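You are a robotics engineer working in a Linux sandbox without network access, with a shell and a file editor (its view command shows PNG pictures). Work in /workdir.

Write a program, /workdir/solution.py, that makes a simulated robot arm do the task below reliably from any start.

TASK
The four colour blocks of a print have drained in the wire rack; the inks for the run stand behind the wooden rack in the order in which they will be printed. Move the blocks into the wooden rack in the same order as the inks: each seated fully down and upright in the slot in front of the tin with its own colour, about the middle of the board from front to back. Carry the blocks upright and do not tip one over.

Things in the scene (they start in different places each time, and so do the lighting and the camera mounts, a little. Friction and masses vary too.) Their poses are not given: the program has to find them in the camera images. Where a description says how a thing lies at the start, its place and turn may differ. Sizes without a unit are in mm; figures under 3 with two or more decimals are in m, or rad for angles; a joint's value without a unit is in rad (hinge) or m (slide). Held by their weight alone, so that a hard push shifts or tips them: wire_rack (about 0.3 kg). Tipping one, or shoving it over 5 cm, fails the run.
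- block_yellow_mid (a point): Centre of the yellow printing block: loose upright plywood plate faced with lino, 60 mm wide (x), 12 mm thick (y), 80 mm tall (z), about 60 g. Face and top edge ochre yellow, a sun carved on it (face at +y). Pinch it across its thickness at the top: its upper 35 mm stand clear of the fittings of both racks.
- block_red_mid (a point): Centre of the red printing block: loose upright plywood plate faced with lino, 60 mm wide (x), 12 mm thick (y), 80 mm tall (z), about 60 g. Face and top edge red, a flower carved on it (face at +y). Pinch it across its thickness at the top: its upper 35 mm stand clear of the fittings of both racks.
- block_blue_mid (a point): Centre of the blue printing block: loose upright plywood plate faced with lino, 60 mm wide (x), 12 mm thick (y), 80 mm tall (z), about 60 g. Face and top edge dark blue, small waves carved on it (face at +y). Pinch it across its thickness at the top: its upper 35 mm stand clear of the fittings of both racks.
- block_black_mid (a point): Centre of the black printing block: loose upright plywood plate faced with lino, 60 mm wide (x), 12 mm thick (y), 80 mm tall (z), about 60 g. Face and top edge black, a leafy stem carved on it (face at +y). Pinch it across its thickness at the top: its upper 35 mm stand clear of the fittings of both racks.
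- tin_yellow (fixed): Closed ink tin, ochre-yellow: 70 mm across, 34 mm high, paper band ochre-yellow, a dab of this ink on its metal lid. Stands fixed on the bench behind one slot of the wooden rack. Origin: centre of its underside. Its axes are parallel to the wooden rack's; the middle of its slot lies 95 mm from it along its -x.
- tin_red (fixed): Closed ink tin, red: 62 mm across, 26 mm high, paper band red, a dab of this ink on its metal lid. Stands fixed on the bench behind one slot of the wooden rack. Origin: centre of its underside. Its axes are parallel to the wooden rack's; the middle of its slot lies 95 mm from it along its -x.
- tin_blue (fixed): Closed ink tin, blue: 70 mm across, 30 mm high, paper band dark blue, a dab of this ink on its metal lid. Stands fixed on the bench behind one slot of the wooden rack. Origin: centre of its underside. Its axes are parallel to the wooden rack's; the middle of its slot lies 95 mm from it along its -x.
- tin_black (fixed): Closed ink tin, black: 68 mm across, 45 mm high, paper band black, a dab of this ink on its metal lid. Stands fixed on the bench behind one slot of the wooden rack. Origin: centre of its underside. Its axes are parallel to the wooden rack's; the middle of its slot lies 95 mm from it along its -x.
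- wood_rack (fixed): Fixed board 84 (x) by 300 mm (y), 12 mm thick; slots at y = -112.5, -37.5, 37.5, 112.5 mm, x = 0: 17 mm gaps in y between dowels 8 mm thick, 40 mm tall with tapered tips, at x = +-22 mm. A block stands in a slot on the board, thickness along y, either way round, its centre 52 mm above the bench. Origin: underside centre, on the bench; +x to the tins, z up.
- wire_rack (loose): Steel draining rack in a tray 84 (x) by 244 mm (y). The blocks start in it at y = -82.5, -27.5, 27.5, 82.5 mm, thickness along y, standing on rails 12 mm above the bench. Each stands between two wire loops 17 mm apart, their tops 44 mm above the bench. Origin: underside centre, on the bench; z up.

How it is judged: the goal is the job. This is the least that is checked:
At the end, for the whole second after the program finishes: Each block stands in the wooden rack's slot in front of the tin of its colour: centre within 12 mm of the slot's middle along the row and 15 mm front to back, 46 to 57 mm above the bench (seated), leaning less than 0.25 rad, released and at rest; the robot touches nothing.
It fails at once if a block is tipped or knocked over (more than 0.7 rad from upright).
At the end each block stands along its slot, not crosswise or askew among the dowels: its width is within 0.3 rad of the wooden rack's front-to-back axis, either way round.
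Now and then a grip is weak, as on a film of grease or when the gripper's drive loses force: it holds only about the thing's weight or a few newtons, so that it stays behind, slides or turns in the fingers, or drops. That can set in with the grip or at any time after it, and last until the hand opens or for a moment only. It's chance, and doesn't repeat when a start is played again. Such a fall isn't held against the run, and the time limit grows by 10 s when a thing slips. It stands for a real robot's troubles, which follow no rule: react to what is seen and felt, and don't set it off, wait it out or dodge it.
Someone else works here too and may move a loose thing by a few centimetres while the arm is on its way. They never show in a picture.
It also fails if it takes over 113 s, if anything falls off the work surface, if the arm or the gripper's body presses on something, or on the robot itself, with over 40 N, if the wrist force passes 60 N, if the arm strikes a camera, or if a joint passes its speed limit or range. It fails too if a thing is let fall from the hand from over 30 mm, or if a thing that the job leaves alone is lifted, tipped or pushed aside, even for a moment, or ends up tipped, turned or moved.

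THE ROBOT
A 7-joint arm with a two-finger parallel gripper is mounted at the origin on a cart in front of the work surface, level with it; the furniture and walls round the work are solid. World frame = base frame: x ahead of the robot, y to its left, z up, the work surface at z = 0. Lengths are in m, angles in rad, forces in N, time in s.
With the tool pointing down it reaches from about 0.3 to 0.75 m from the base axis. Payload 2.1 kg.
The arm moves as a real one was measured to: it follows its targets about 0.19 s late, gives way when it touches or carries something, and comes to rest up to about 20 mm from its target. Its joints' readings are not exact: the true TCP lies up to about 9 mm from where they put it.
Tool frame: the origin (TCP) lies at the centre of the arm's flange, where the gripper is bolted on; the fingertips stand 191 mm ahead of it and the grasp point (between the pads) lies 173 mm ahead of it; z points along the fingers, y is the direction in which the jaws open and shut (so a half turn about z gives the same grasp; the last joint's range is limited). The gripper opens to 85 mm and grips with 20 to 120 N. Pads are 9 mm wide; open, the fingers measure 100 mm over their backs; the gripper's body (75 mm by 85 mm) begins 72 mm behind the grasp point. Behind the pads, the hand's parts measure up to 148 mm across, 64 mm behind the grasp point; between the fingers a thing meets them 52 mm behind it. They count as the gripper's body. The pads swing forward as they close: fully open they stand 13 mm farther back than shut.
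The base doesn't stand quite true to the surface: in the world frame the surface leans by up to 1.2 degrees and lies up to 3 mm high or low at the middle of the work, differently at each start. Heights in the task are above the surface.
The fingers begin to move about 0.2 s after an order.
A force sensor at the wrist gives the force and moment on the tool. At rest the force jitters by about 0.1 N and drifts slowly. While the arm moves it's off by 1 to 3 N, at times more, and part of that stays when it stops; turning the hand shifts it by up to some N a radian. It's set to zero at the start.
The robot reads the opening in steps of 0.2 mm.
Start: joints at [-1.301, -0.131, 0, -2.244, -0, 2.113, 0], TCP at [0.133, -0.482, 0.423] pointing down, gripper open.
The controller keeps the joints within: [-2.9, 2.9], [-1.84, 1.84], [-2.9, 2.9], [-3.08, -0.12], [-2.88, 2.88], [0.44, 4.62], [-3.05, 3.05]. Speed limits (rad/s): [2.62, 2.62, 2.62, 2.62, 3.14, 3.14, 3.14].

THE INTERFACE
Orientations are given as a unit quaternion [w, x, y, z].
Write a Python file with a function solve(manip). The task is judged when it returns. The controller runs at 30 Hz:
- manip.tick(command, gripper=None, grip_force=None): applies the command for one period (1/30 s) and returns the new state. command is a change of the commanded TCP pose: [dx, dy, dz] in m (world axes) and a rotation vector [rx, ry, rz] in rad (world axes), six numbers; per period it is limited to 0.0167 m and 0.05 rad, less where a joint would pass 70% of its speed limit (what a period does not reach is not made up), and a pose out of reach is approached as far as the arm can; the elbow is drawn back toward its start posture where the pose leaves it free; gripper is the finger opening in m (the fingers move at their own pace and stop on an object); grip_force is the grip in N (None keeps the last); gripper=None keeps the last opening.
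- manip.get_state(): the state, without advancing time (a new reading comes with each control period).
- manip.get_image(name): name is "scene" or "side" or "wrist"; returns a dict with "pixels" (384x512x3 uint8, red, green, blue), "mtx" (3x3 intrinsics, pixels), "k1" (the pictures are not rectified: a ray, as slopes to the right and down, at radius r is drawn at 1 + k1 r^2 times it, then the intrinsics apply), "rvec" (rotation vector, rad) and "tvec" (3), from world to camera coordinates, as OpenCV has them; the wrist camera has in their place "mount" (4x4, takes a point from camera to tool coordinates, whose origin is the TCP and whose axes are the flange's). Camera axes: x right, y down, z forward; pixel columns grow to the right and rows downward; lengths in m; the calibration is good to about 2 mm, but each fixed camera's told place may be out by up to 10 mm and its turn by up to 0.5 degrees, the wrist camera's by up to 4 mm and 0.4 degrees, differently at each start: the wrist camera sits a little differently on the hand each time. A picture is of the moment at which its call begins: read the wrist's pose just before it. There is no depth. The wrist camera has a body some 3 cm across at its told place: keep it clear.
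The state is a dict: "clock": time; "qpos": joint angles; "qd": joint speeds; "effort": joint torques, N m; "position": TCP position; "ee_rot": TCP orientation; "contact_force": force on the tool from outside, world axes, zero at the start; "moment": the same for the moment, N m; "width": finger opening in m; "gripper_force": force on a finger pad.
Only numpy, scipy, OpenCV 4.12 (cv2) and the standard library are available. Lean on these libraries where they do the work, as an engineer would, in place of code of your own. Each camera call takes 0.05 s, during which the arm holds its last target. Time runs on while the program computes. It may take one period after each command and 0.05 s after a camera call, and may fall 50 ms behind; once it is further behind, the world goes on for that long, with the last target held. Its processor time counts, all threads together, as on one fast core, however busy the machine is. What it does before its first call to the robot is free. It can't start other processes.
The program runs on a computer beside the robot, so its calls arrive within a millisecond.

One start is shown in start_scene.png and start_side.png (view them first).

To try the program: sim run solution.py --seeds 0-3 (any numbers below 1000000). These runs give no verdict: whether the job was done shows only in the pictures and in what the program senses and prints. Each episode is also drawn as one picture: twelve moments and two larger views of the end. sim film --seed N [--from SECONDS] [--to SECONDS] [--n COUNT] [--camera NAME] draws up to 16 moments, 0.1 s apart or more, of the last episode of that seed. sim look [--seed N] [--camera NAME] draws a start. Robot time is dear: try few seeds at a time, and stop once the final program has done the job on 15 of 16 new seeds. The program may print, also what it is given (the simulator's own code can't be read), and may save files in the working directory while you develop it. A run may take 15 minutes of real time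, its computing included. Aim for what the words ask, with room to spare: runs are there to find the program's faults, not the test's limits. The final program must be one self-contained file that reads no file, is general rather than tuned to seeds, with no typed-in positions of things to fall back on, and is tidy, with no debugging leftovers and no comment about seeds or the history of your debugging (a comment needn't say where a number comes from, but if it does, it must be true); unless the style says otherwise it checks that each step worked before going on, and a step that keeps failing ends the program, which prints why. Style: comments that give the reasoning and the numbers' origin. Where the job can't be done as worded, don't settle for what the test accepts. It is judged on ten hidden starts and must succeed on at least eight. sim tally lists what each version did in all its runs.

```bash
cd /workdir; ls -la; sim --help; nproc; python3 -c "import numpy, scipy, cv2; print(numpy.__version__, scipy.__version__, cv2.__version__)"
```

View /workdir/start_scene.png

View /workdir/start_side.png

```text
total 548
drwxr-xr-x  3 agent agent   4096 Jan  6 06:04 .
drwxr-xr-x 23 root  root    4096 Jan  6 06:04 ..
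drwxr-xr-x  2 agent agent   4096 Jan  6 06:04 pics
-rw-r--r--  1 agent agent 229697 Jan  1  1970 start_scene.png
-rw-r--r--  1 agent agent 313299 Jan  1  1970 start_side.png
usage: sim [-h] {run,look,film,tally} ...

positional arguments:
  {run,look,film,tally}

options:
  -h, --help            show this help message and exit
4
2.3.5 1.16.1 4.12.0
```

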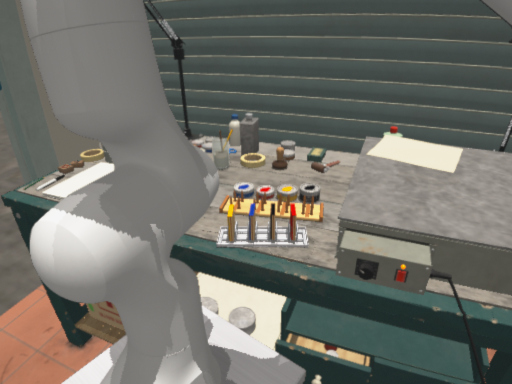

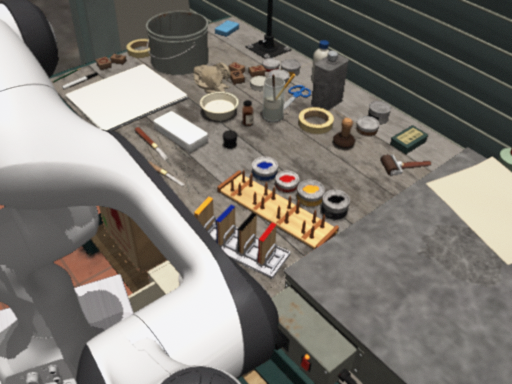

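```bash
cd /workdir; for c in run look film tally; do sim $c --help; done; ls pics; for s in 1 2 3; do sim look --seed $s; done; ls pics
```

```text
usage: sim run [-h] [--seeds SEEDS] [--film] program

positional arguments:
  program

options:
  -h, --help     show this help message and exit
  --seeds SEEDS
  --film
usage: sim look [-h] [--seed SEED] [--camera CAMERA]

options:
  -h, --help       show this help message and exit
  --seed SEED
  --camera CAMERA
usage: sim film [-h] [--seed SEED] [--from START] [--to STOP] [--n N]
                [--camera CAMERA]

options:
  -h, --help       show this help message and exit
  --seed SEED
  --from START
  --to STOP
  --n N
  --camera CAMERA
usage: sim tally [-h] [program]

positional arguments:
  program

options:
  -h, --help  show this help message and exit
picture: /workdir/pics/look_1.png
picture: /workdir/pics/look_2.png
picture: /workdir/pics/look_3.png
look_1.png
look_2.png
look_3.png
```

View /workdir/pics/look_1.png

View /workdir/pics/look_2.png

View /workdir/pics/look_3.png

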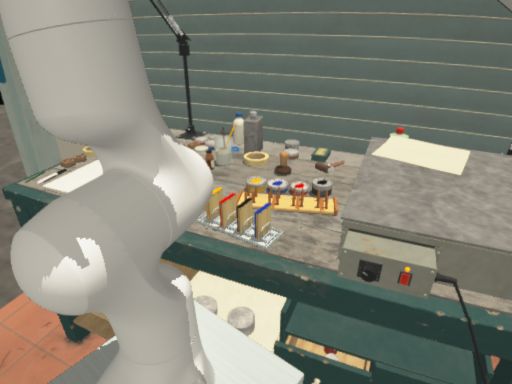

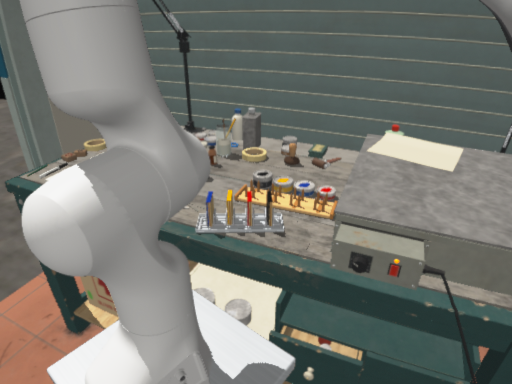

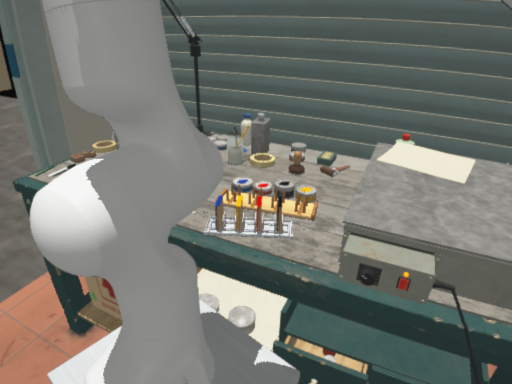

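```bash
cd /workdir; mkdir -p dev; cat > dev/p0.py <<'E'
import numpy as np, cv2, pickle
def solve(manip):
    np.set_printoptions(precision=4,suppress=True)
    s=manip.get_state(); print(s)
    out={}
    for n in ("scene","side","wrist"):
        im=manip.get_image(n); out[n]=im
        print(n,{k:v for k,v in im.items() if k!="pixels"})
        if n!="wrist":
            R=cv2.Rodrigues(np.array(im["rvec"],float))[0]; print("pos",-R.T@im["tvec"], "dir",R[2])
        cv2.imwrite(f"dev/p0_{n}.png",im["pixels"][...,::-1])
    pickle.dump(out,open("dev/p0.pkl","wb"))
E
sim run dev/p0.py --seeds 0; ls . dev pics
```

```text
seed 0: ran (1.45 s)
  peaks (forces smoothed over 0.04 s; joint_speed as a share of its limit): {'wrist_N': 0.04, 'joint_speed': 0.0}
  printed:
    {'clock': 0.0, 'qpos': array([-1.301 , -0.1284,  0.0001, -2.2448, -0.    ,  2.1126,  0.0001]), 'qd': array([-0.0008, -0.0008, -0.0008, -0.0002,  0.0002,  0.0014,  0.0011]), 'effort': array([ -0.0708, -26.6306,  -0.1945,  23.5929,   0.6867,   2.5241,
            -0.0159]), 'position': array([ 0.1333, -0.4819,  0.4208]), 'ee_rot': array([-0.0012,  0.7958, -0.6056, -0.0015]), 'contact_force': array([0., 0., 0.]), 'moment': array([-0.0019, -0.0012, -0.0029]), 'gripper_force': 0.0, 'width': 0.085466}
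    scene {'mtx': array([[327.3401,   0.    , 258.592 ],
           [  0.    , 327.3401, 188.8328],
           [  0.    ,   0.    ,   1.    ]]), 'k1': -0.0798904376333361, 'rvec': array([ 1.8511, -0.9354,  0.5251]), 'tvec': array([-0.1378,  0.3068,  0.5387])}
    pos [-0.1749 -0.3376  0.5087] dir [ 0.6951  0.5639 -0.4458]
    side {'mtx': array([[535.7416,   0.    , 256.6264],
           [  0.    , 535.7416, 181.9002],
           [  0.    ,   0.    ,   1.    ]]), 'k1': -0.13995447845282258, 'rvec': array([ 2.2294, -0.5475,  0.2124]), 'tvec': array([-0.3577,  0.3441,  1.0251])}
    pos [ 0.0943 -0.6616  0.9223] dir [ 0.325   0.681  -0.6562]
    wrist {'mtx': array([[268.1258,   0.    , 254.8405],
           [  0.    , 268.1258, 195.1525],
           [  0.    ,   0.    ,   1.    ]]), 'k1': -0.03940438913331131, 'mount': array([[-0.0004,  0.9575,  0.2885, -0.0821],
           [-1.    , -0.0001, -0.0009,  0.0029],
           [-0.0009, -0.2885,  0.9575,  0.0203],
           [ 0.    ,  0.    ,  0.    ,  1.    ]])}
1 run
.:
dev
pics
start_scene.png
start_side.png

dev:
p0.pkl
p0.py
p0_scene.png
p0_side.png
p0_wrist.png

pics:
look_1.png
look_2.png
look_3.png
```

View /workdir/dev/p0_wrist.png

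```bash
cd /workdir; cat > dev/g.py <<'E'
import numpy as np, cv2, pickle
o=pickle.load(open("dev/p0.pkl","rb"))
def bp(im,uv,z):
    R=cv2.Rodrigues(np.array(im["rvec"],float))[0]; c=-R.T@im["tvec"]
    p=cv2.undistortPoints(np.array([[uv]],float),im["mtx"],np.array([im["k1"],0,0,0]))[0,0]
    d=R.T@np.r_[p,1]; return c+d*(z-c[2])/d[2]
np.set_printoptions(precision=3,suppress=True)
for n,uv,z in [("tin",(264,164),.03),("tin",(336,198),.045),("y",(204,205),.092),("r",(268,231),.092),("boxcorner",(286,270),.1),("boxcorner2",(468,149),.1),("can",(330,55),.15),("lamp",(270,46),0)]:
    print(n,bp(o["side"],uv,z))
for z in (.08,.1,.12,.14,.16): print(z,bp(o["side"],(286,270),z),bp(o["scene"],(339,217),z),bp(o["side"],(468,149),z),bp(o["scene"],(366,137),z))
for n in ("scene","side"): cv2.imwrite(f"dev/big_{n}.png",cv2.resize(o[n]["pixels"][...,::-1],None,fx=2.5,fy=2.5,interpolation=cv2.INTER_CUBIC))
E
python3 dev/g.py
```

View /workdir/dev/big_side.png

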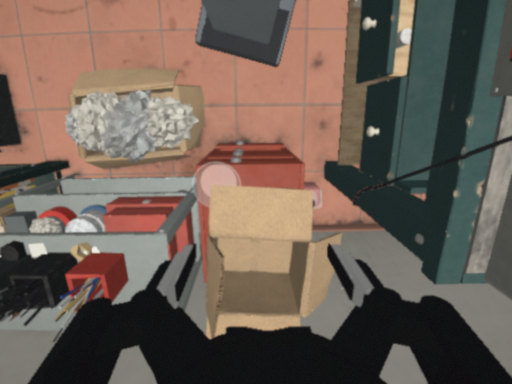

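```text
tin [0.586 0.319 0.03 ]
tin [0.67  0.105 0.045]
y [0.365 0.186 0.092]
r [0.455 0.046 0.092]
boxcorner [ 0.433 -0.072  0.1  ]
boxcorner2 [1.03  0.048 0.1  ]
can [0.938 0.557 0.15 ]
lamp [0.946 0.964 0.   ]
0.08 [ 0.441 -0.057  0.08 ] [ 0.479 -0.058  0.08 ] [1.052 0.065 0.08 ] [1.124 0.125 0.08 ]
0.1 [ 0.433 -0.072  0.1  ] [ 0.449 -0.071  0.1  ] [1.03  0.048 0.1  ] [1.063 0.103 0.1  ]
0.12 [ 0.425 -0.086  0.12 ] [ 0.418 -0.084  0.12 ] [1.007 0.031 0.12 ] [1.002 0.082 0.12 ]
0.14 [ 0.416 -0.1    0.14 ] [ 0.388 -0.097  0.14 ] [0.984 0.013 0.14 ] [0.942 0.06  0.14 ]
0.16 [ 0.408 -0.115  0.16 ] [ 0.357 -0.11   0.16 ] [ 0.961 -0.004  0.16 ] [0.881 0.039 0.16 ]
```

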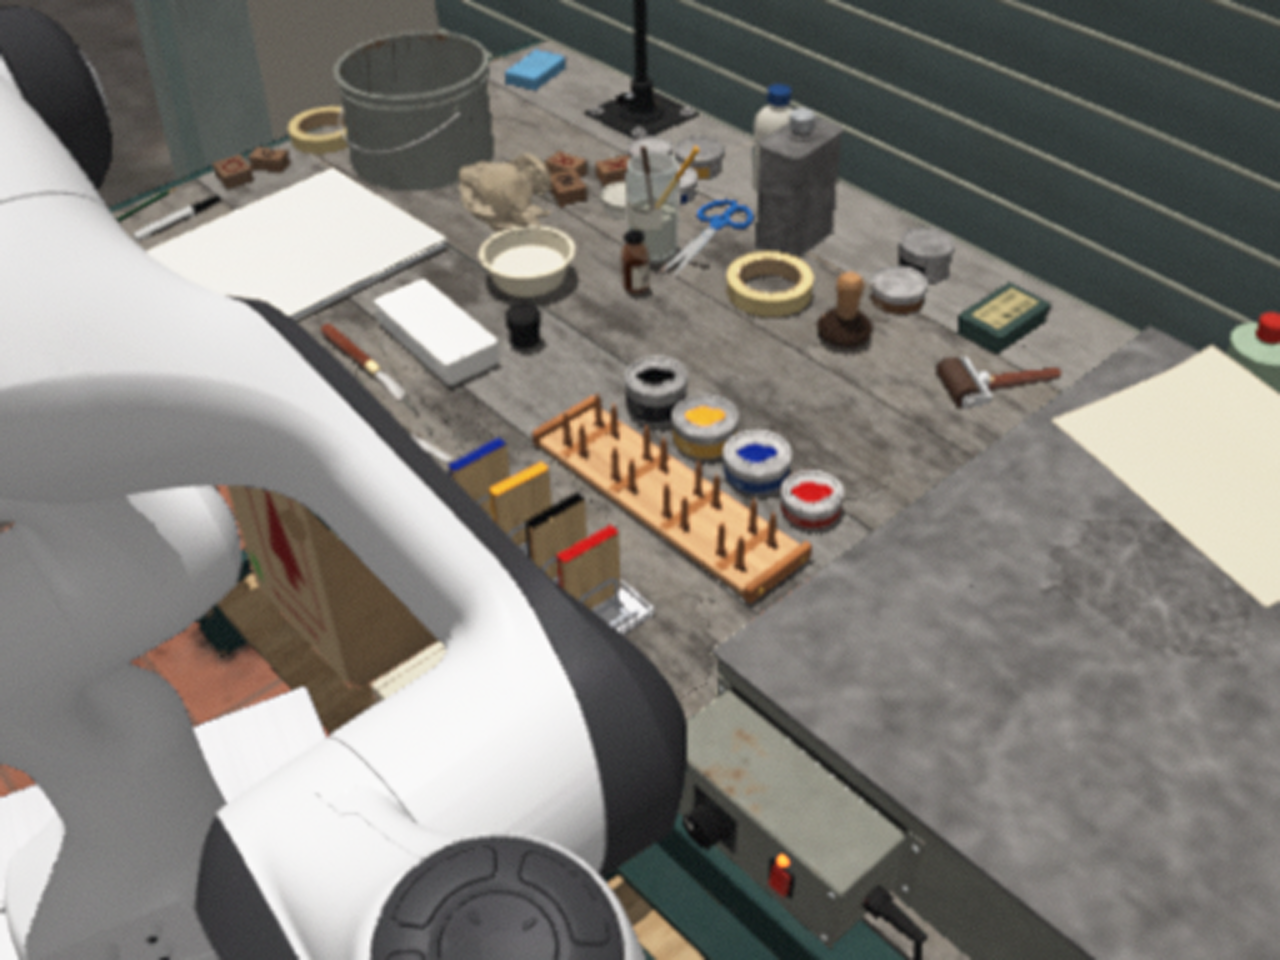

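```bash
cd /workdir; cat > dev/p1.py <<'E'
import numpy as np, cv2, pickle
from scipy.spatial.transform import Rotation as Rot
def down(yaw): return Rot.from_euler("z",yaw)*Rot.from_euler("x",np.pi)
def solve(m):
    log=[];ims=[]
    s=m.get_state(); P=s["position"].copy(); R=Rot.from_quat(s["ee_rot"],scalar_first=True)
    st=dict(P=P,R=R)
    def tick(p,r,g=None):
        s=m.tick(np.r_[p-st["P"],(r*st["R"].inv()).as_rotvec()],gripper=g); st["P"]=p;st["R"]=r
        log.append(dict(s,cp=p,cr=r.as_quat()))
    def move(p,yaw,T,hold=1.0,g=None,polar=False):
        p=np.array(p,float);p0=st["P"];r0=st["R"];dr=(down(yaw)*r0.inv()).as_rotvec();n=int(T*30)
        for i in range(1,n+1):
            u=i/n;u=u**3*(10-15*u+6*u*u)
            q=p0+(p-p0)*u
            if polar:
                a0,a1=np.arctan2(p0[1],p0[0]),np.arctan2(p[1],p[0]);rr=np.hypot(*p0[:2])*(1-u)+np.hypot(*p[:2])*u;a=a0+(a1-a0)*u
                q[:2]=rr*np.cos(a),rr*np.sin(a)
            tick(q,Rot.from_rotvec(dr*u)*r0,g)
        for i in range(int(hold*30)): tick(st["P"],st["R"],g)
    def snap(names=("wrist",)):
        for n in names:
            s=m.get_state(); ims.append((n,s,m.get_image(n)))
    move((.52,0,.5),0,3.5,polar=True); snap(("wrist","side","scene"))
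    move((.55,.18,.42),0,1.5); snap()
    move((.60,.2,.33),0,1.5,g=.04); snap()
    move((.54,.2,.31),0,1.); snap()
    move((.54,.12,.31),0,1.); snap()
    move((.54,.28,.31),0,1.,g=0.012); snap()
    move((.44,.13,.33),0,1.5,g=.04); snap(("wrist","side","scene"))
    move((.44,.13,.33),0.5,1.); snap()
    move((.44,.13,.33),-0.5,1.5); snap()
    move((.44,.13,.31),0,1.,g=0); snap()
    for ax in (1,0,2):
      for sg in (1,-1):
        p=st["P"].copy();p[ax]+=sg*.015
        move(p,0,.1,hold=0) if False else None
        p0=st["P"].copy()
        for i in range(1,46): tick(p0+(p-p0)*i/45,st["R"])
        move(p,0,.1,hold=.4); snap()
    pickle.dump((log,ims),open("dev/p1.pkl","wb"))
E
sim run dev/p1.py --seeds 0
cat > dev/v1.py <<'E'
import pickle,numpy as np,cv2
from scipy.spatial.transform import Rotation as Rot
log,ims=pickle.load(open("dev/p1.pkl","rb"))
np.set_printoptions(precision=2,suppress=True,linewidth=200)
W=[i[2]["pixels"][...,::-1] for i in ims if i[0]=="wrist"]
cv2.imwrite("dev/m.png",np.vstack([np.hstack(W[k:k+3]) for k in (0,3,6)]))
for l in log[::8]:
    print("%.2f"%l["clock"],l["cp"]*1e3,(l["position"]-l["cp"])*1e3,(Rot.from_quat(l["ee_rot"],scalar_first=True)*Rot.from_quat(l["cr"]).inv()).as_rotvec()*1e3,l["contact_force"],"%.4f"%l["width"])
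E
python3 dev/v1.py; python3 -c "import matplotlib"; which gcc
```

View /workdir/dev/m.png

```text
seed 0: ran (38.8 s)
  peaks (forces smoothed over 0.04 s; joint_speed as a share of its limit): {'wrist_N': 1.66, 'joint_speed': 0.38}
seed 0 drawn, picture: /workdir/pics/film_2_0.png
1 run
0.03 [ 133.29 -481.91  420.83] [ 0.03 -0.01 -0.  ] [-0.08 -0.06  0.08] [ 0.21  0.04 -0.04] 0.0855
0.30 [ 136.77 -481.05  421.26] [-3.48 -0.86 -0.46] [ 0.02  0.03 -7.1 ] [-0.08 -0.02 -0.05] 0.0855
0.57 [ 153.92 -476.41  423.42] [-16.31  -4.28  -2.58] [ -0.02   0.14 -33.55] [-0.6   0.29 -0.86] 0.0855
0.83 [ 190.18 -464.39  428.06] [-30.44  -9.41  -7.26] [ -0.55   2.35 -63.83] [-2.13 -0.69  0.19] 0.0855
1.10 [ 244.65 -440.24  435.27] [-41.66 -17.98 -12.36] [ -6.97   4.93 -91.65] [-1.51 -0.26 -0.56] 0.0855
1.37 [ 310.88 -399.27  444.67] [-47.07 -30.74 -14.78] [ -16.13   -0.67 -118.56] [-2.45  1.74 -1.1 ] 0.0855
1.63 [ 378.58 -339.86  455.48] [-45.26 -43.41 -16.06] [ -16.05   -3.79 -138.34] [-2.8  -0.55  1.22] 0.0855
1.90 [ 437.1  -265.86  466.74] [-36.46 -52.29 -16.61] [ -14.67   -6.25 -146.98] [-3.22 -1.24 -0.16] 0.0855
2.17 [ 479.33 -186.4   477.43] [-23.88 -54.2  -16.45] [ -12.93   -8.18 -142.45] [-5.59 -1.29 -0.87] 0.0855
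2.43 [ 504.11 -112.96  486.59] [-12.   -48.33 -15.26] [ -11.62  -10.   -124.19] [-5.06 -1.42 -1.49] 0.0855
2.70 [515.39 -55.34 493.49] [ -3.86 -36.47 -13.4 ] [-11.2  -11.3  -97.49] [-6.46 -1.29 -1.13] 0.0855
2.97 [519.1  -18.77 497.8 ] [  0.22 -22.25 -11.31] [-10.84 -12.49 -67.39] [-6.44 -2.32  0.56] 0.0855
3.23 [519.91  -2.66 499.69] [ 1.54 -7.79 -9.58] [-10.04 -13.18 -38.75] [-6.76 -3.56 -0.57] 0.0855
3.50 [520.   0. 500.] [ 1.47  0.85 -8.35] [ -7.21 -13.84 -21.36] [-7.12 -3.06 -0.34] 0.0855
3.77 [520.   0. 500.] [ 1.1   0.41 -7.55] [ -3.01 -14.5  -19.99] [-7.25 -3.63 -0.32] 0.0855
4.03 [520.   0. 500.] [ 0.81  0.25 -6.91] [  0.95 -15.05 -19.11] [-7.53 -3.38 -0.08] 0.0855
4.30 [520.   0. 500.] [ 0.56  0.46 -6.33] [  4.45 -15.75 -17.64] [-7.11 -3.56 -0.18] 0.0855
4.72 [520.02   0.15 499.93] [ 0.26  0.32 -5.62] [  9.02 -16.45 -16.33] [-7.29 -3.58 -0.21] 0.0855
4.98 [522.29  13.75 493.89] [ -2.08 -11.66   0.64] [ 10.67 -16.79 -12.71] [-6.88 -4.09 -0.07] 0.0855
5.25 [529.52  57.14 474.6 ] [ -8.2  -35.12  14.75] [13.63 -6.46 10.92] [-7.39 -6.11  0.87] 0.0855
5.52 [539.3  115.83 448.52] [-11.63 -44.69  19.63] [18.07  5.26 14.03] [-8.33 -5.15  1.75] 0.0855
5.78 [547.07 162.41 427.82] [-13.76 -32.52  10.78] [12.21  8.66 16.67] [-6.97 -4.87  0.64] 0.0855
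6.05 [549.92 179.52 420.21] [-10.32 -11.55   0.43] [10.74 11.74 17.66] [-7.28 -3.24 -0.02] 0.0855
6.32 [550. 180. 420.] [-6.69 -1.88 -3.76] [12.43 13.71 17.62] [-7.55 -3.76  0.12] 0.0855
6.58 [550. 180. 420.] [-5.29 -3.49 -2.77] [11.13 10.75 13.92] [-7.46 -3.78  0.15] 0.0855
6.85 [550. 180. 420.] [-5.27 -3.23 -2.91] [ 9.13 10.33 14.05] [-7.28 -3.6   0.12] 0.0855
7.12 [550. 180. 420.] [-5.21 -3.12 -3.02] [ 7.25  9.88 13.94] [-7.55 -3.5   0.05] 0.0855
7.43 [551.47 180.59 417.35] [-6.58 -3.71 -0.48] [ 5.57  9.49 13.54] [-7.37 -3.51 -0.13] 0.0818
7.70 [560.49 184.2  401.11] [-14.04  -6.52  12.04] [ 5.84  8.3  14.01] [-7.66 -3.47  0.08] 0.0420
7.97 [576.04 190.42 373.13] [-20.16  -8.88  20.7 ] [11.85  8.41 15.4 ] [-7.65 -3.64  0.67] 0.0400
8.23 [591.1  196.44 346.03] [-19.47  -8.93  17.52] [13.54 11.06 15.52] [-7.5  -3.58  0.83] 0.0400
8.50 [599.04 199.62 331.73] [-13.09  -6.46   5.99] [13.99 14.41 15.49] [-7.19 -3.47 -0.12] 0.0400
8.77 [600. 200. 330.] [-6.83 -4.03 -2.83] [13.13 15.88 15.58] [-6.76 -3.62 -0.29] 0.0400
9.03 [600. 200. 330.] [-5.4  -3.42 -2.14] [10.86 12.24 15.7 ] [-7.48 -3.97  0.49] 0.0400
9.30 [600. 200. 330.] [-5.24 -3.34 -2.05] [ 7.91 10.91 15.78] [-7.51 -3.86  0.05] 0.0400
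9.57 [600. 200. 330.] [-5.2  -3.42 -2.15] [ 5.16 10.17 15.68] [-7.35 -3.77  0.13] 0.0400
9.88 [598.85 200.   329.62] [-4.01 -3.31 -1.75] [ 2.51  9.22 15.83] [-7.43 -3.94 -0.07] 0.0400
10.15 [580.95 200.   323.65] [13.35 -2.32  3.81] [ 0.61  9.28 17.61] [-6.95 -3.41  0.23] 0.0400
10.42 [552.59 200.   314.2 ] [29.48  1.47 -0.21] [-1.36 13.55 20.84] [-6.99 -3.31  0.47] 0.0400
10.68 [540.16 200.   310.05] [17.35  3.09 -6.49] [-4.88 16.62 22.75] [-7.03 -3.84  0.83] 0.0400
10.95 [540. 200. 310.] [ 6.79  1.38 -6.  ] [-6.84 13.94 22.77] [-7.16 -3.85 -0.15] 0.0400
11.22 [540. 200. 310.] [ 6.29  0.14 -5.57] [-7.96 12.33 21.2 ] [-7.57 -3.49 -0.6 ] 0.0400
11.48 [540. 200. 310.] [ 6.18  0.26 -5.72] [-9.09 11.94 21.47] [-7.45 -3.59 -0.38] 0.0400
11.75 [540. 200. 310.] [ 6.18  0.27 -5.74] [-10.12  11.55  21.57] [-7.29 -3.88 -0.13] 0.0400
12.07 [540.   190.25 310.  ] [ 6.33  9.43 -5.83] [-11.14  11.12  20.62] [-7.09 -3.49 -0.24] 0.0400
12.33 [540.   155.01 310.  ] [ 6.73 30.53 -6.78] [-17.05  10.22  -1.01] [-7.09 -2.35  0.52] 0.0400
12.60 [540.   124.63 310.  ] [ 7.54 24.11 -6.66] [-21.43  10.53 -11.89] [-6.87 -2.63  0.48] 0.0400
12.87 [540. 120. 310.] [ 6.83  3.12 -5.72] [-20.59  10.96 -15.07] [-7.42 -4.24 -0.  ] 0.0400
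13.13 [540. 120. 310.] [ 5.7   2.04 -5.6 ] [-20.29  10.66 -14.7 ] [-7.23 -3.22  0.21] 0.0400
13.40 [540. 120. 310.] [ 5.65  2.03 -5.69] [-20.31  10.63 -14.64] [-7.34 -3.35 -0.07] 0.0400
13.67 [540. 120. 310.] [ 5.66  2.   -5.68] [-20.28  10.6  -14.75] [-7.14 -3.47 -0.09] 0.0400
13.98 [540.   123.07 310.  ] [ 5.64 -1.02 -5.68] [-20.23  10.66 -14.69] [-7.24 -3.43  0.05] 0.0400
14.25 [540.   170.79 310.  ] [  4.01 -41.11  -5.62] [-17.19  10.04  -1.39] [-6.64 -5.29 -0.29] 0.0127
14.52 [540.   246.42 310.  ] [ -5.28 -59.3   -0.55] [-4.3  -3.31 17.19] [-6.93 -3.31  0.94] 0.0119
14.78 [540.   279.57 310.  ] [-10.23 -19.25   0.72] [ 13.94 -17.46  21.31] [-7.59 -2.38  1.02] 0.0119
15.05 [540. 280. 310.] [-6.48 -1.31 -3.33] [ 15.65 -14.12  19.83] [-7.42 -3.94  0.2 ] 0.0119
15.32 [540. 280. 310.] [-4.77 -2.22 -3.2 ] [ 14.72 -13.76  17.1 ] [-7.47 -3.9  -0.03] 0.0119
15.58 [540. 280. 310.] [-4.33 -2.9  -3.1 ] [ 14.29 -13.94  15.84] [-7.41 -3.92 -0.16] 0.0119
15.85 [540. 280. 310.] [-3.99 -3.58 -3.11] [ 13.79 -14.14  14.62] [-7.35 -3.5  -0.1 ] 0.0119
16.17 [535.77 273.66 310.85] [ 0.35  2.51 -4.01] [ 12.48 -14.57  14.22] [-7.46 -3.48 -0.13] 0.0204
16.43 [515.61 243.42 314.88] [21.05 26.13 -9.69] [  6.67 -10.91   4.31] [-7.49 -4.02  0.07] 0.0400
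16.70 [483.77 195.65 321.25] [ 35.42  43.5  -15.16] [-13.01   8.63 -12.74] [-7.68 -1.95 -0.5 ] 0.0400
16.97 [454.87 152.3  327.03] [ 34.07  36.16 -10.59] [-19.36  16.49 -15.56] [-7.65 -4.28  0.27] 0.0400
17.23 [441.15 131.73 329.77] [18.63 16.49 -6.19] [-14.99  18.57 -17.5 ] [-7.09 -4.55 -0.03] 0.0400
17.50 [440. 130. 330.] [ 5.26  5.04 -3.47] [-10.38  16.07 -16.83] [-7.53 -3.69 -0.14] 0.0400
17.77 [440. 130. 330.] [ 3.52  4.55 -3.69] [ -9.7   14.91 -16.15] [-7.45 -3.38 -0.34] 0.0400
18.03 [440. 130. 330.] [ 3.55  4.52 -3.71] [ -9.66  14.78 -15.98] [-7.24 -3.38 -0.1 ] 0.0400
18.30 [440. 130. 330.] [ 3.65  4.13 -3.69] [ -9.61  14.72 -16.16] [-6.95 -3.51 -0.12] 0.0400
18.72 [440. 130. 330.] [ 3.78  3.66 -3.74] [ -9.76  14.77 -33.54] [-7.23 -3.43 -0.02] 0.0400
18.98 [440. 130. 330.] [ 3.83  3.65 -3.69] [ -10.51   14.05 -144.06] [-7.24 -4.03 -0.32] 0.0400
19.25 [440. 130. 330.] [ 3.81  3.66 -3.67] [ -10.73   13.84 -175.57] [-8.86 -5.07  0.12] 0.0400
19.52 [440. 130. 330.] [ 3.81  3.65 -3.71] [ -9.97  14.48 -71.09] [-7.79 -6.38  0.41] 0.0400
19.78 [440. 130. 330.] [ 3.81  3.63 -3.68] [ -9.62  14.68 -21.56] [-7.68 -6.44  0.15] 0.0400
20.05 [440. 130. 330.] [ 3.83  3.62 -3.69] [ -9.53  14.64 -16.73] [-8.01 -6.62 -0.04] 0.0400
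20.32 [440. 130. 330.] [ 3.8   3.64 -3.73] [ -9.62  14.77 -16.  ] [-7.86 -6.61  0.29] 0.0400
20.63 [440. 130. 330.] [ 3.8   3.67 -3.69] [ -9.54  14.65 -15.63] [-7.8  -6.66  0.06] 0.0400
20.90 [440. 130. 330.] [ 3.85  3.46 -3.71] [-9.17 15.01 41.8 ] [-7.86 -6.48 -0.12] 0.0400
21.17 [440. 130. 330.] [ 4.77  0.38 -3.7 ] [ -7.2   15.81 184.77] [-7.33 -6.25  0.29] 0.0400
21.43 [440. 130. 330.] [ 4.71  0.57 -3.66] [ -8.    15.81 256.6 ] [-7.92 -4.13  0.19] 0.0400
21.70 [440. 130. 330.] [ 4.54  1.14 -3.68] [-10.16  15.36 219.88] [-7.26 -2.95  0.08] 0.0400
21.97 [440. 130. 330.] [ 4.58  1.04 -3.66] [-12.12  14.4  107.36] [-6.15 -1.06  0.18] 0.0400
22.23 [440. 130. 330.] [ 4.66  0.75 -3.65] [-12.52  13.96  35.35] [-5.65 -1.14  0.12] 0.0400
22.50 [440. 130. 330.] [ 4.67  0.7  -3.66] [-12.3   14.01  26.2 ] [-5.22 -0.92 -0.11] 0.0400
22.77 [440. 130. 330.] [ 4.67  0.71 -3.67] [-12.28  13.99  25.37] [-5.27 -1.02 -0.08] 0.0400
23.03 [440. 130. 330.] [ 4.67  0.72 -3.66] [-12.28  14.02  25.16] [-5.32 -0.95 -0.08] 0.0400
23.35 [440.   130.   328.84] [ 4.64  0.73 -2.53] [-12.55  13.9   -3.81] [-5.13 -0.89 -0.1 ] 0.0400
23.62 [440.   130.   321.25] [3.77 0.5  3.64] [ -13.     11.61 -151.24] [-5.18 -1.25 -0.03] 0.0017
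23.88 [440.   130.   312.44] [ 0.76 -0.37  7.26] [ -11.01    6.74 -169.06] [-6.23 -2.33  0.02] 0.0000
24.15 [440. 130. 310.] [-0.48 -0.43  2.98] [-10.24   6.58 -59.87] [-7.28 -2.94  0.34] 0.0000
24.42 [440. 130. 310.] [-0.35  0.    1.13] [-10.25   7.38 -21.74] [-7.18 -3.56  0.33] 0.0000
24.68 [440. 130. 310.] [-0.35  0.05  1.12] [-10.18   7.2  -18.27] [-7.29 -3.36  0.21] 0.0000
24.95 [440. 130. 310.] [-0.34  0.09  1.17] [-10.21   7.15 -17.72] [-7.17 -3.56  0.11] 0.0000
25.27 [440.   130.67 310.  ] [-0.35 -0.61  1.14] [-10.16   7.22 -17.88] [-7.29 -3.54  0.07] 0.0000
25.53 [440.   133.33 310.  ] [-0.52 -2.58  1.18] [-10.1   6.9 -16.3] [-7.32 -3.64  0.22] 0.0000
25.80 [440. 136. 310.] [-1.02 -3.38  1.24] [ -9.95   6.43 -12.12] [-7.56 -3.68  0.04] 0.0000
26.07 [440.   138.67 310.  ] [-1.53 -4.22  1.22] [-9.83  5.99 -7.92] [-7.29 -3.84  0.52] 0.0000
26.33 [440.   141.33 310.  ] [-1.99 -5.05  1.05] [-9.73  5.66 -3.81] [-7.12 -3.91 -0.06] 0.0000
26.60 [440. 144. 310.] [-2.51 -5.82  0.77] [-9.71  5.4   0.49] [-7.57 -3.77  0.18] 0.0000
26.87 [440. 145. 310.] [-2.97 -5.03  0.54] [-9.64  5.13  4.49] [-7.71 -3.79 -0.18] 0.0000
27.13 [440. 145. 310.] [-3.07 -4.67  0.49] [-9.59  5.16  5.23] [-7.27 -3.89 -0.1 ] 0.0000
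27.45 [440. 143. 310.] [-3.09 -2.66  0.45] [-9.65  5.21  5.34] [-7.37 -3.88 -0.13] 0.0000
27.72 [440.   140.33 310.  ] [-3.08 -0.01  0.49] [-9.61  5.13  5.32] [-7.2  -3.76 -0.24] 0.0000
27.98 [440.   137.67 310.  ] [-3.    2.4   0.45] [-9.58  5.24  4.72] [-7.48 -3.86 -0.1 ] 0.0000
28.25 [440. 135. 310.] [-2.44  3.31  0.49] [-9.23  5.25  0.68] [-7.44 -3.71 -0.37] 0.0000
28.52 [440.   132.33 310.  ] [-1.86  4.14  0.47] [-8.93  5.43 -3.55] [-7.47 -3.87 -0.05] 0.0000
28.78 [440. 130. 310.] [-1.33  4.81  0.5 ] [-8.61  5.44 -7.43] [-7.43 -3.38  0.18] 0.0000
29.05 [440. 130. 310.] [-1.05  3.82  0.47] [-8.46  5.59 -9.68] [-7.5  -3.24  0.03] 0.0000
29.37 [440.67 130.   310.  ] [-1.73  3.83  0.43] [-8.49  5.68 -9.65] [-7.27 -3.36  0.06] 0.0000
29.63 [443.33 130.   310.  ] [-4.39  3.83  0.47] [-8.48  5.62 -9.54] [-7.37 -3.4  -0.19] 0.0000
29.90 [446. 130. 310.] [-6.87  3.25  0.47] [ -8.42   5.5  -10.88] [-7.24 -3.12 -0.32] 0.0000
30.17 [448.67 130.   310.  ] [-9.1   2.63  0.09] [ -8.13   4.53 -12.48] [-7.06 -3.47  0.  ] 0.0000
30.43 [451.33 130.   310.  ] [-10.17   2.49  -0.12] [ -7.95   3.9  -13.61] [-7.21 -3.96 -0.1 ] 0.0000
30.70 [454. 130. 310.] [-10.14   2.49  -0.11] [ -7.77   2.85 -13.78] [-7.54 -3.24  0.06] 0.0000
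30.97 [455. 130. 310.] [-8.48  2.5  -0.25] [ -7.62   2.13 -13.88] [-7.43 -3.48  0.05] 0.0000
31.23 [455. 130. 310.] [-7.69  2.5  -0.54] [ -7.72   2.4  -14.03] [-7.09 -3.27  0.03] 0.0000
31.55 [453. 130. 310.] [-5.69  2.49 -0.55] [ -7.76   2.42 -14.01] [-7.25 -3.61  0.11] 0.0000
31.82 [450.33 130.   310.  ] [-3.02  2.45 -0.55] [ -7.79   2.41 -14.01] [-7.18 -3.52  0.12] 0.0000
32.08 [447.67 130.   310.  ] [-0.36  2.5  -0.54] [ -7.77   2.34 -13.96] [-7.23 -3.47 -0.12] 0.0000
32.35 [445. 130. 310.] [ 2.28  2.49 -0.6 ] [ -7.8    2.51 -13.96] [-7.49 -3.45 -0.13] 0.0000
32.62 [442.33 130.   310.  ] [ 4.08  2.22 -1.64] [ -8.59   4.99 -13.95] [-7.21 -3.78  0.12] 0.0000
32.88 [440. 130. 310.] [ 5.15  1.84 -3.16] [ -9.65   8.61 -13.97] [-7.08 -3.71  0.09] 0.0000
33.15 [440. 130. 310.] [ 4.41  1.62 -4.06] [-10.32  10.76 -13.94] [-7.05 -3.32  0.25] 0.0000
33.47 [440.   130.   310.67] [ 4.38  1.64 -4.75] [-10.32  10.88 -13.9 ] [-7.33 -3.5   0.43] 0.0000
33.73 [440.   130.   313.33] [ 4.42  1.6  -7.22] [-10.21  10.43 -13.99] [-7.24 -3.23  0.12] 0.0000
34.00 [440. 130. 316.] [ 4.48  1.69 -7.91] [ -8.91   6.4  -13.91] [-7.03 -3.82  0.38] 0.0000
34.27 [440.   130.   318.67] [ 4.64  1.69 -8.  ] [ -7.24   1.11 -14.02] [-7.13 -3.67 -0.12] 0.0000
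34.53 [440.   130.   321.33] [ 4.75  1.74 -8.33] [ -5.63  -3.7  -14.07] [-7.55 -3.42 -0.05] 0.0000
34.80 [440. 130. 324.] [ 4.81  1.76 -8.73] [ -4.18  -8.35 -14.  ] [-7.33 -3.23 -0.36] 0.0000
35.07 [440. 130. 325.] [ 4.76  1.76 -7.49] [ -3.01 -11.95 -13.94] [-7.2  -3.51 -0.47] 0.0000
35.33 [440. 130. 325.] [ 4.68  1.73 -6.85] [ -2.82 -12.48 -14.01] [-7.39 -3.47 -0.38] 0.0000
35.65 [440. 130. 323.] [ 4.67  1.72 -4.84] [ -2.81 -12.41 -14.08] [-7.33 -3.57 -0.32] 0.0000
35.92 [440.   130.   320.33] [ 4.42  1.64 -2.47] [ -3.02 -11.73 -14.06] [-7.41 -3.45 -0.01] 0.0000
36.18 [440.   130.   317.67] [ 3.36  1.3  -1.15] [ -3.99  -8.55 -14.11] [-7.25 -3.52 -0.11] 0.0000
36.45 [440. 130. 315.] [2.29 1.01 0.18] [ -4.95  -5.39 -14.03] [-7.3  -3.61 -0.16] 0.0000
36.72 [440.   130.   312.33] [1.27 0.7  1.56] [ -5.89  -2.42 -14.  ] [-7.31 -3.48 -0.06] 0.0000
36.98 [440. 130. 310.] [0.23 0.42 2.64] [ -6.76   0.58 -14.02] [-6.8  -3.19  0.26] 0.0000
37.25 [440. 130. 310.] [-0.24  0.29  1.51] [ -7.58   3.12 -13.94] [-7.07 -3.61  0.06] 0.0000
Traceback (most recent call last):
  File "<string>", line 1, in <module>
    import matplotlib
ModuleNotFoundError: No module named 'matplotlib'
which: no gcc in (/usr/local/sbin:/usr/local/bin:/usr/sbin:/usr/bin:/sbin:/bin)
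```

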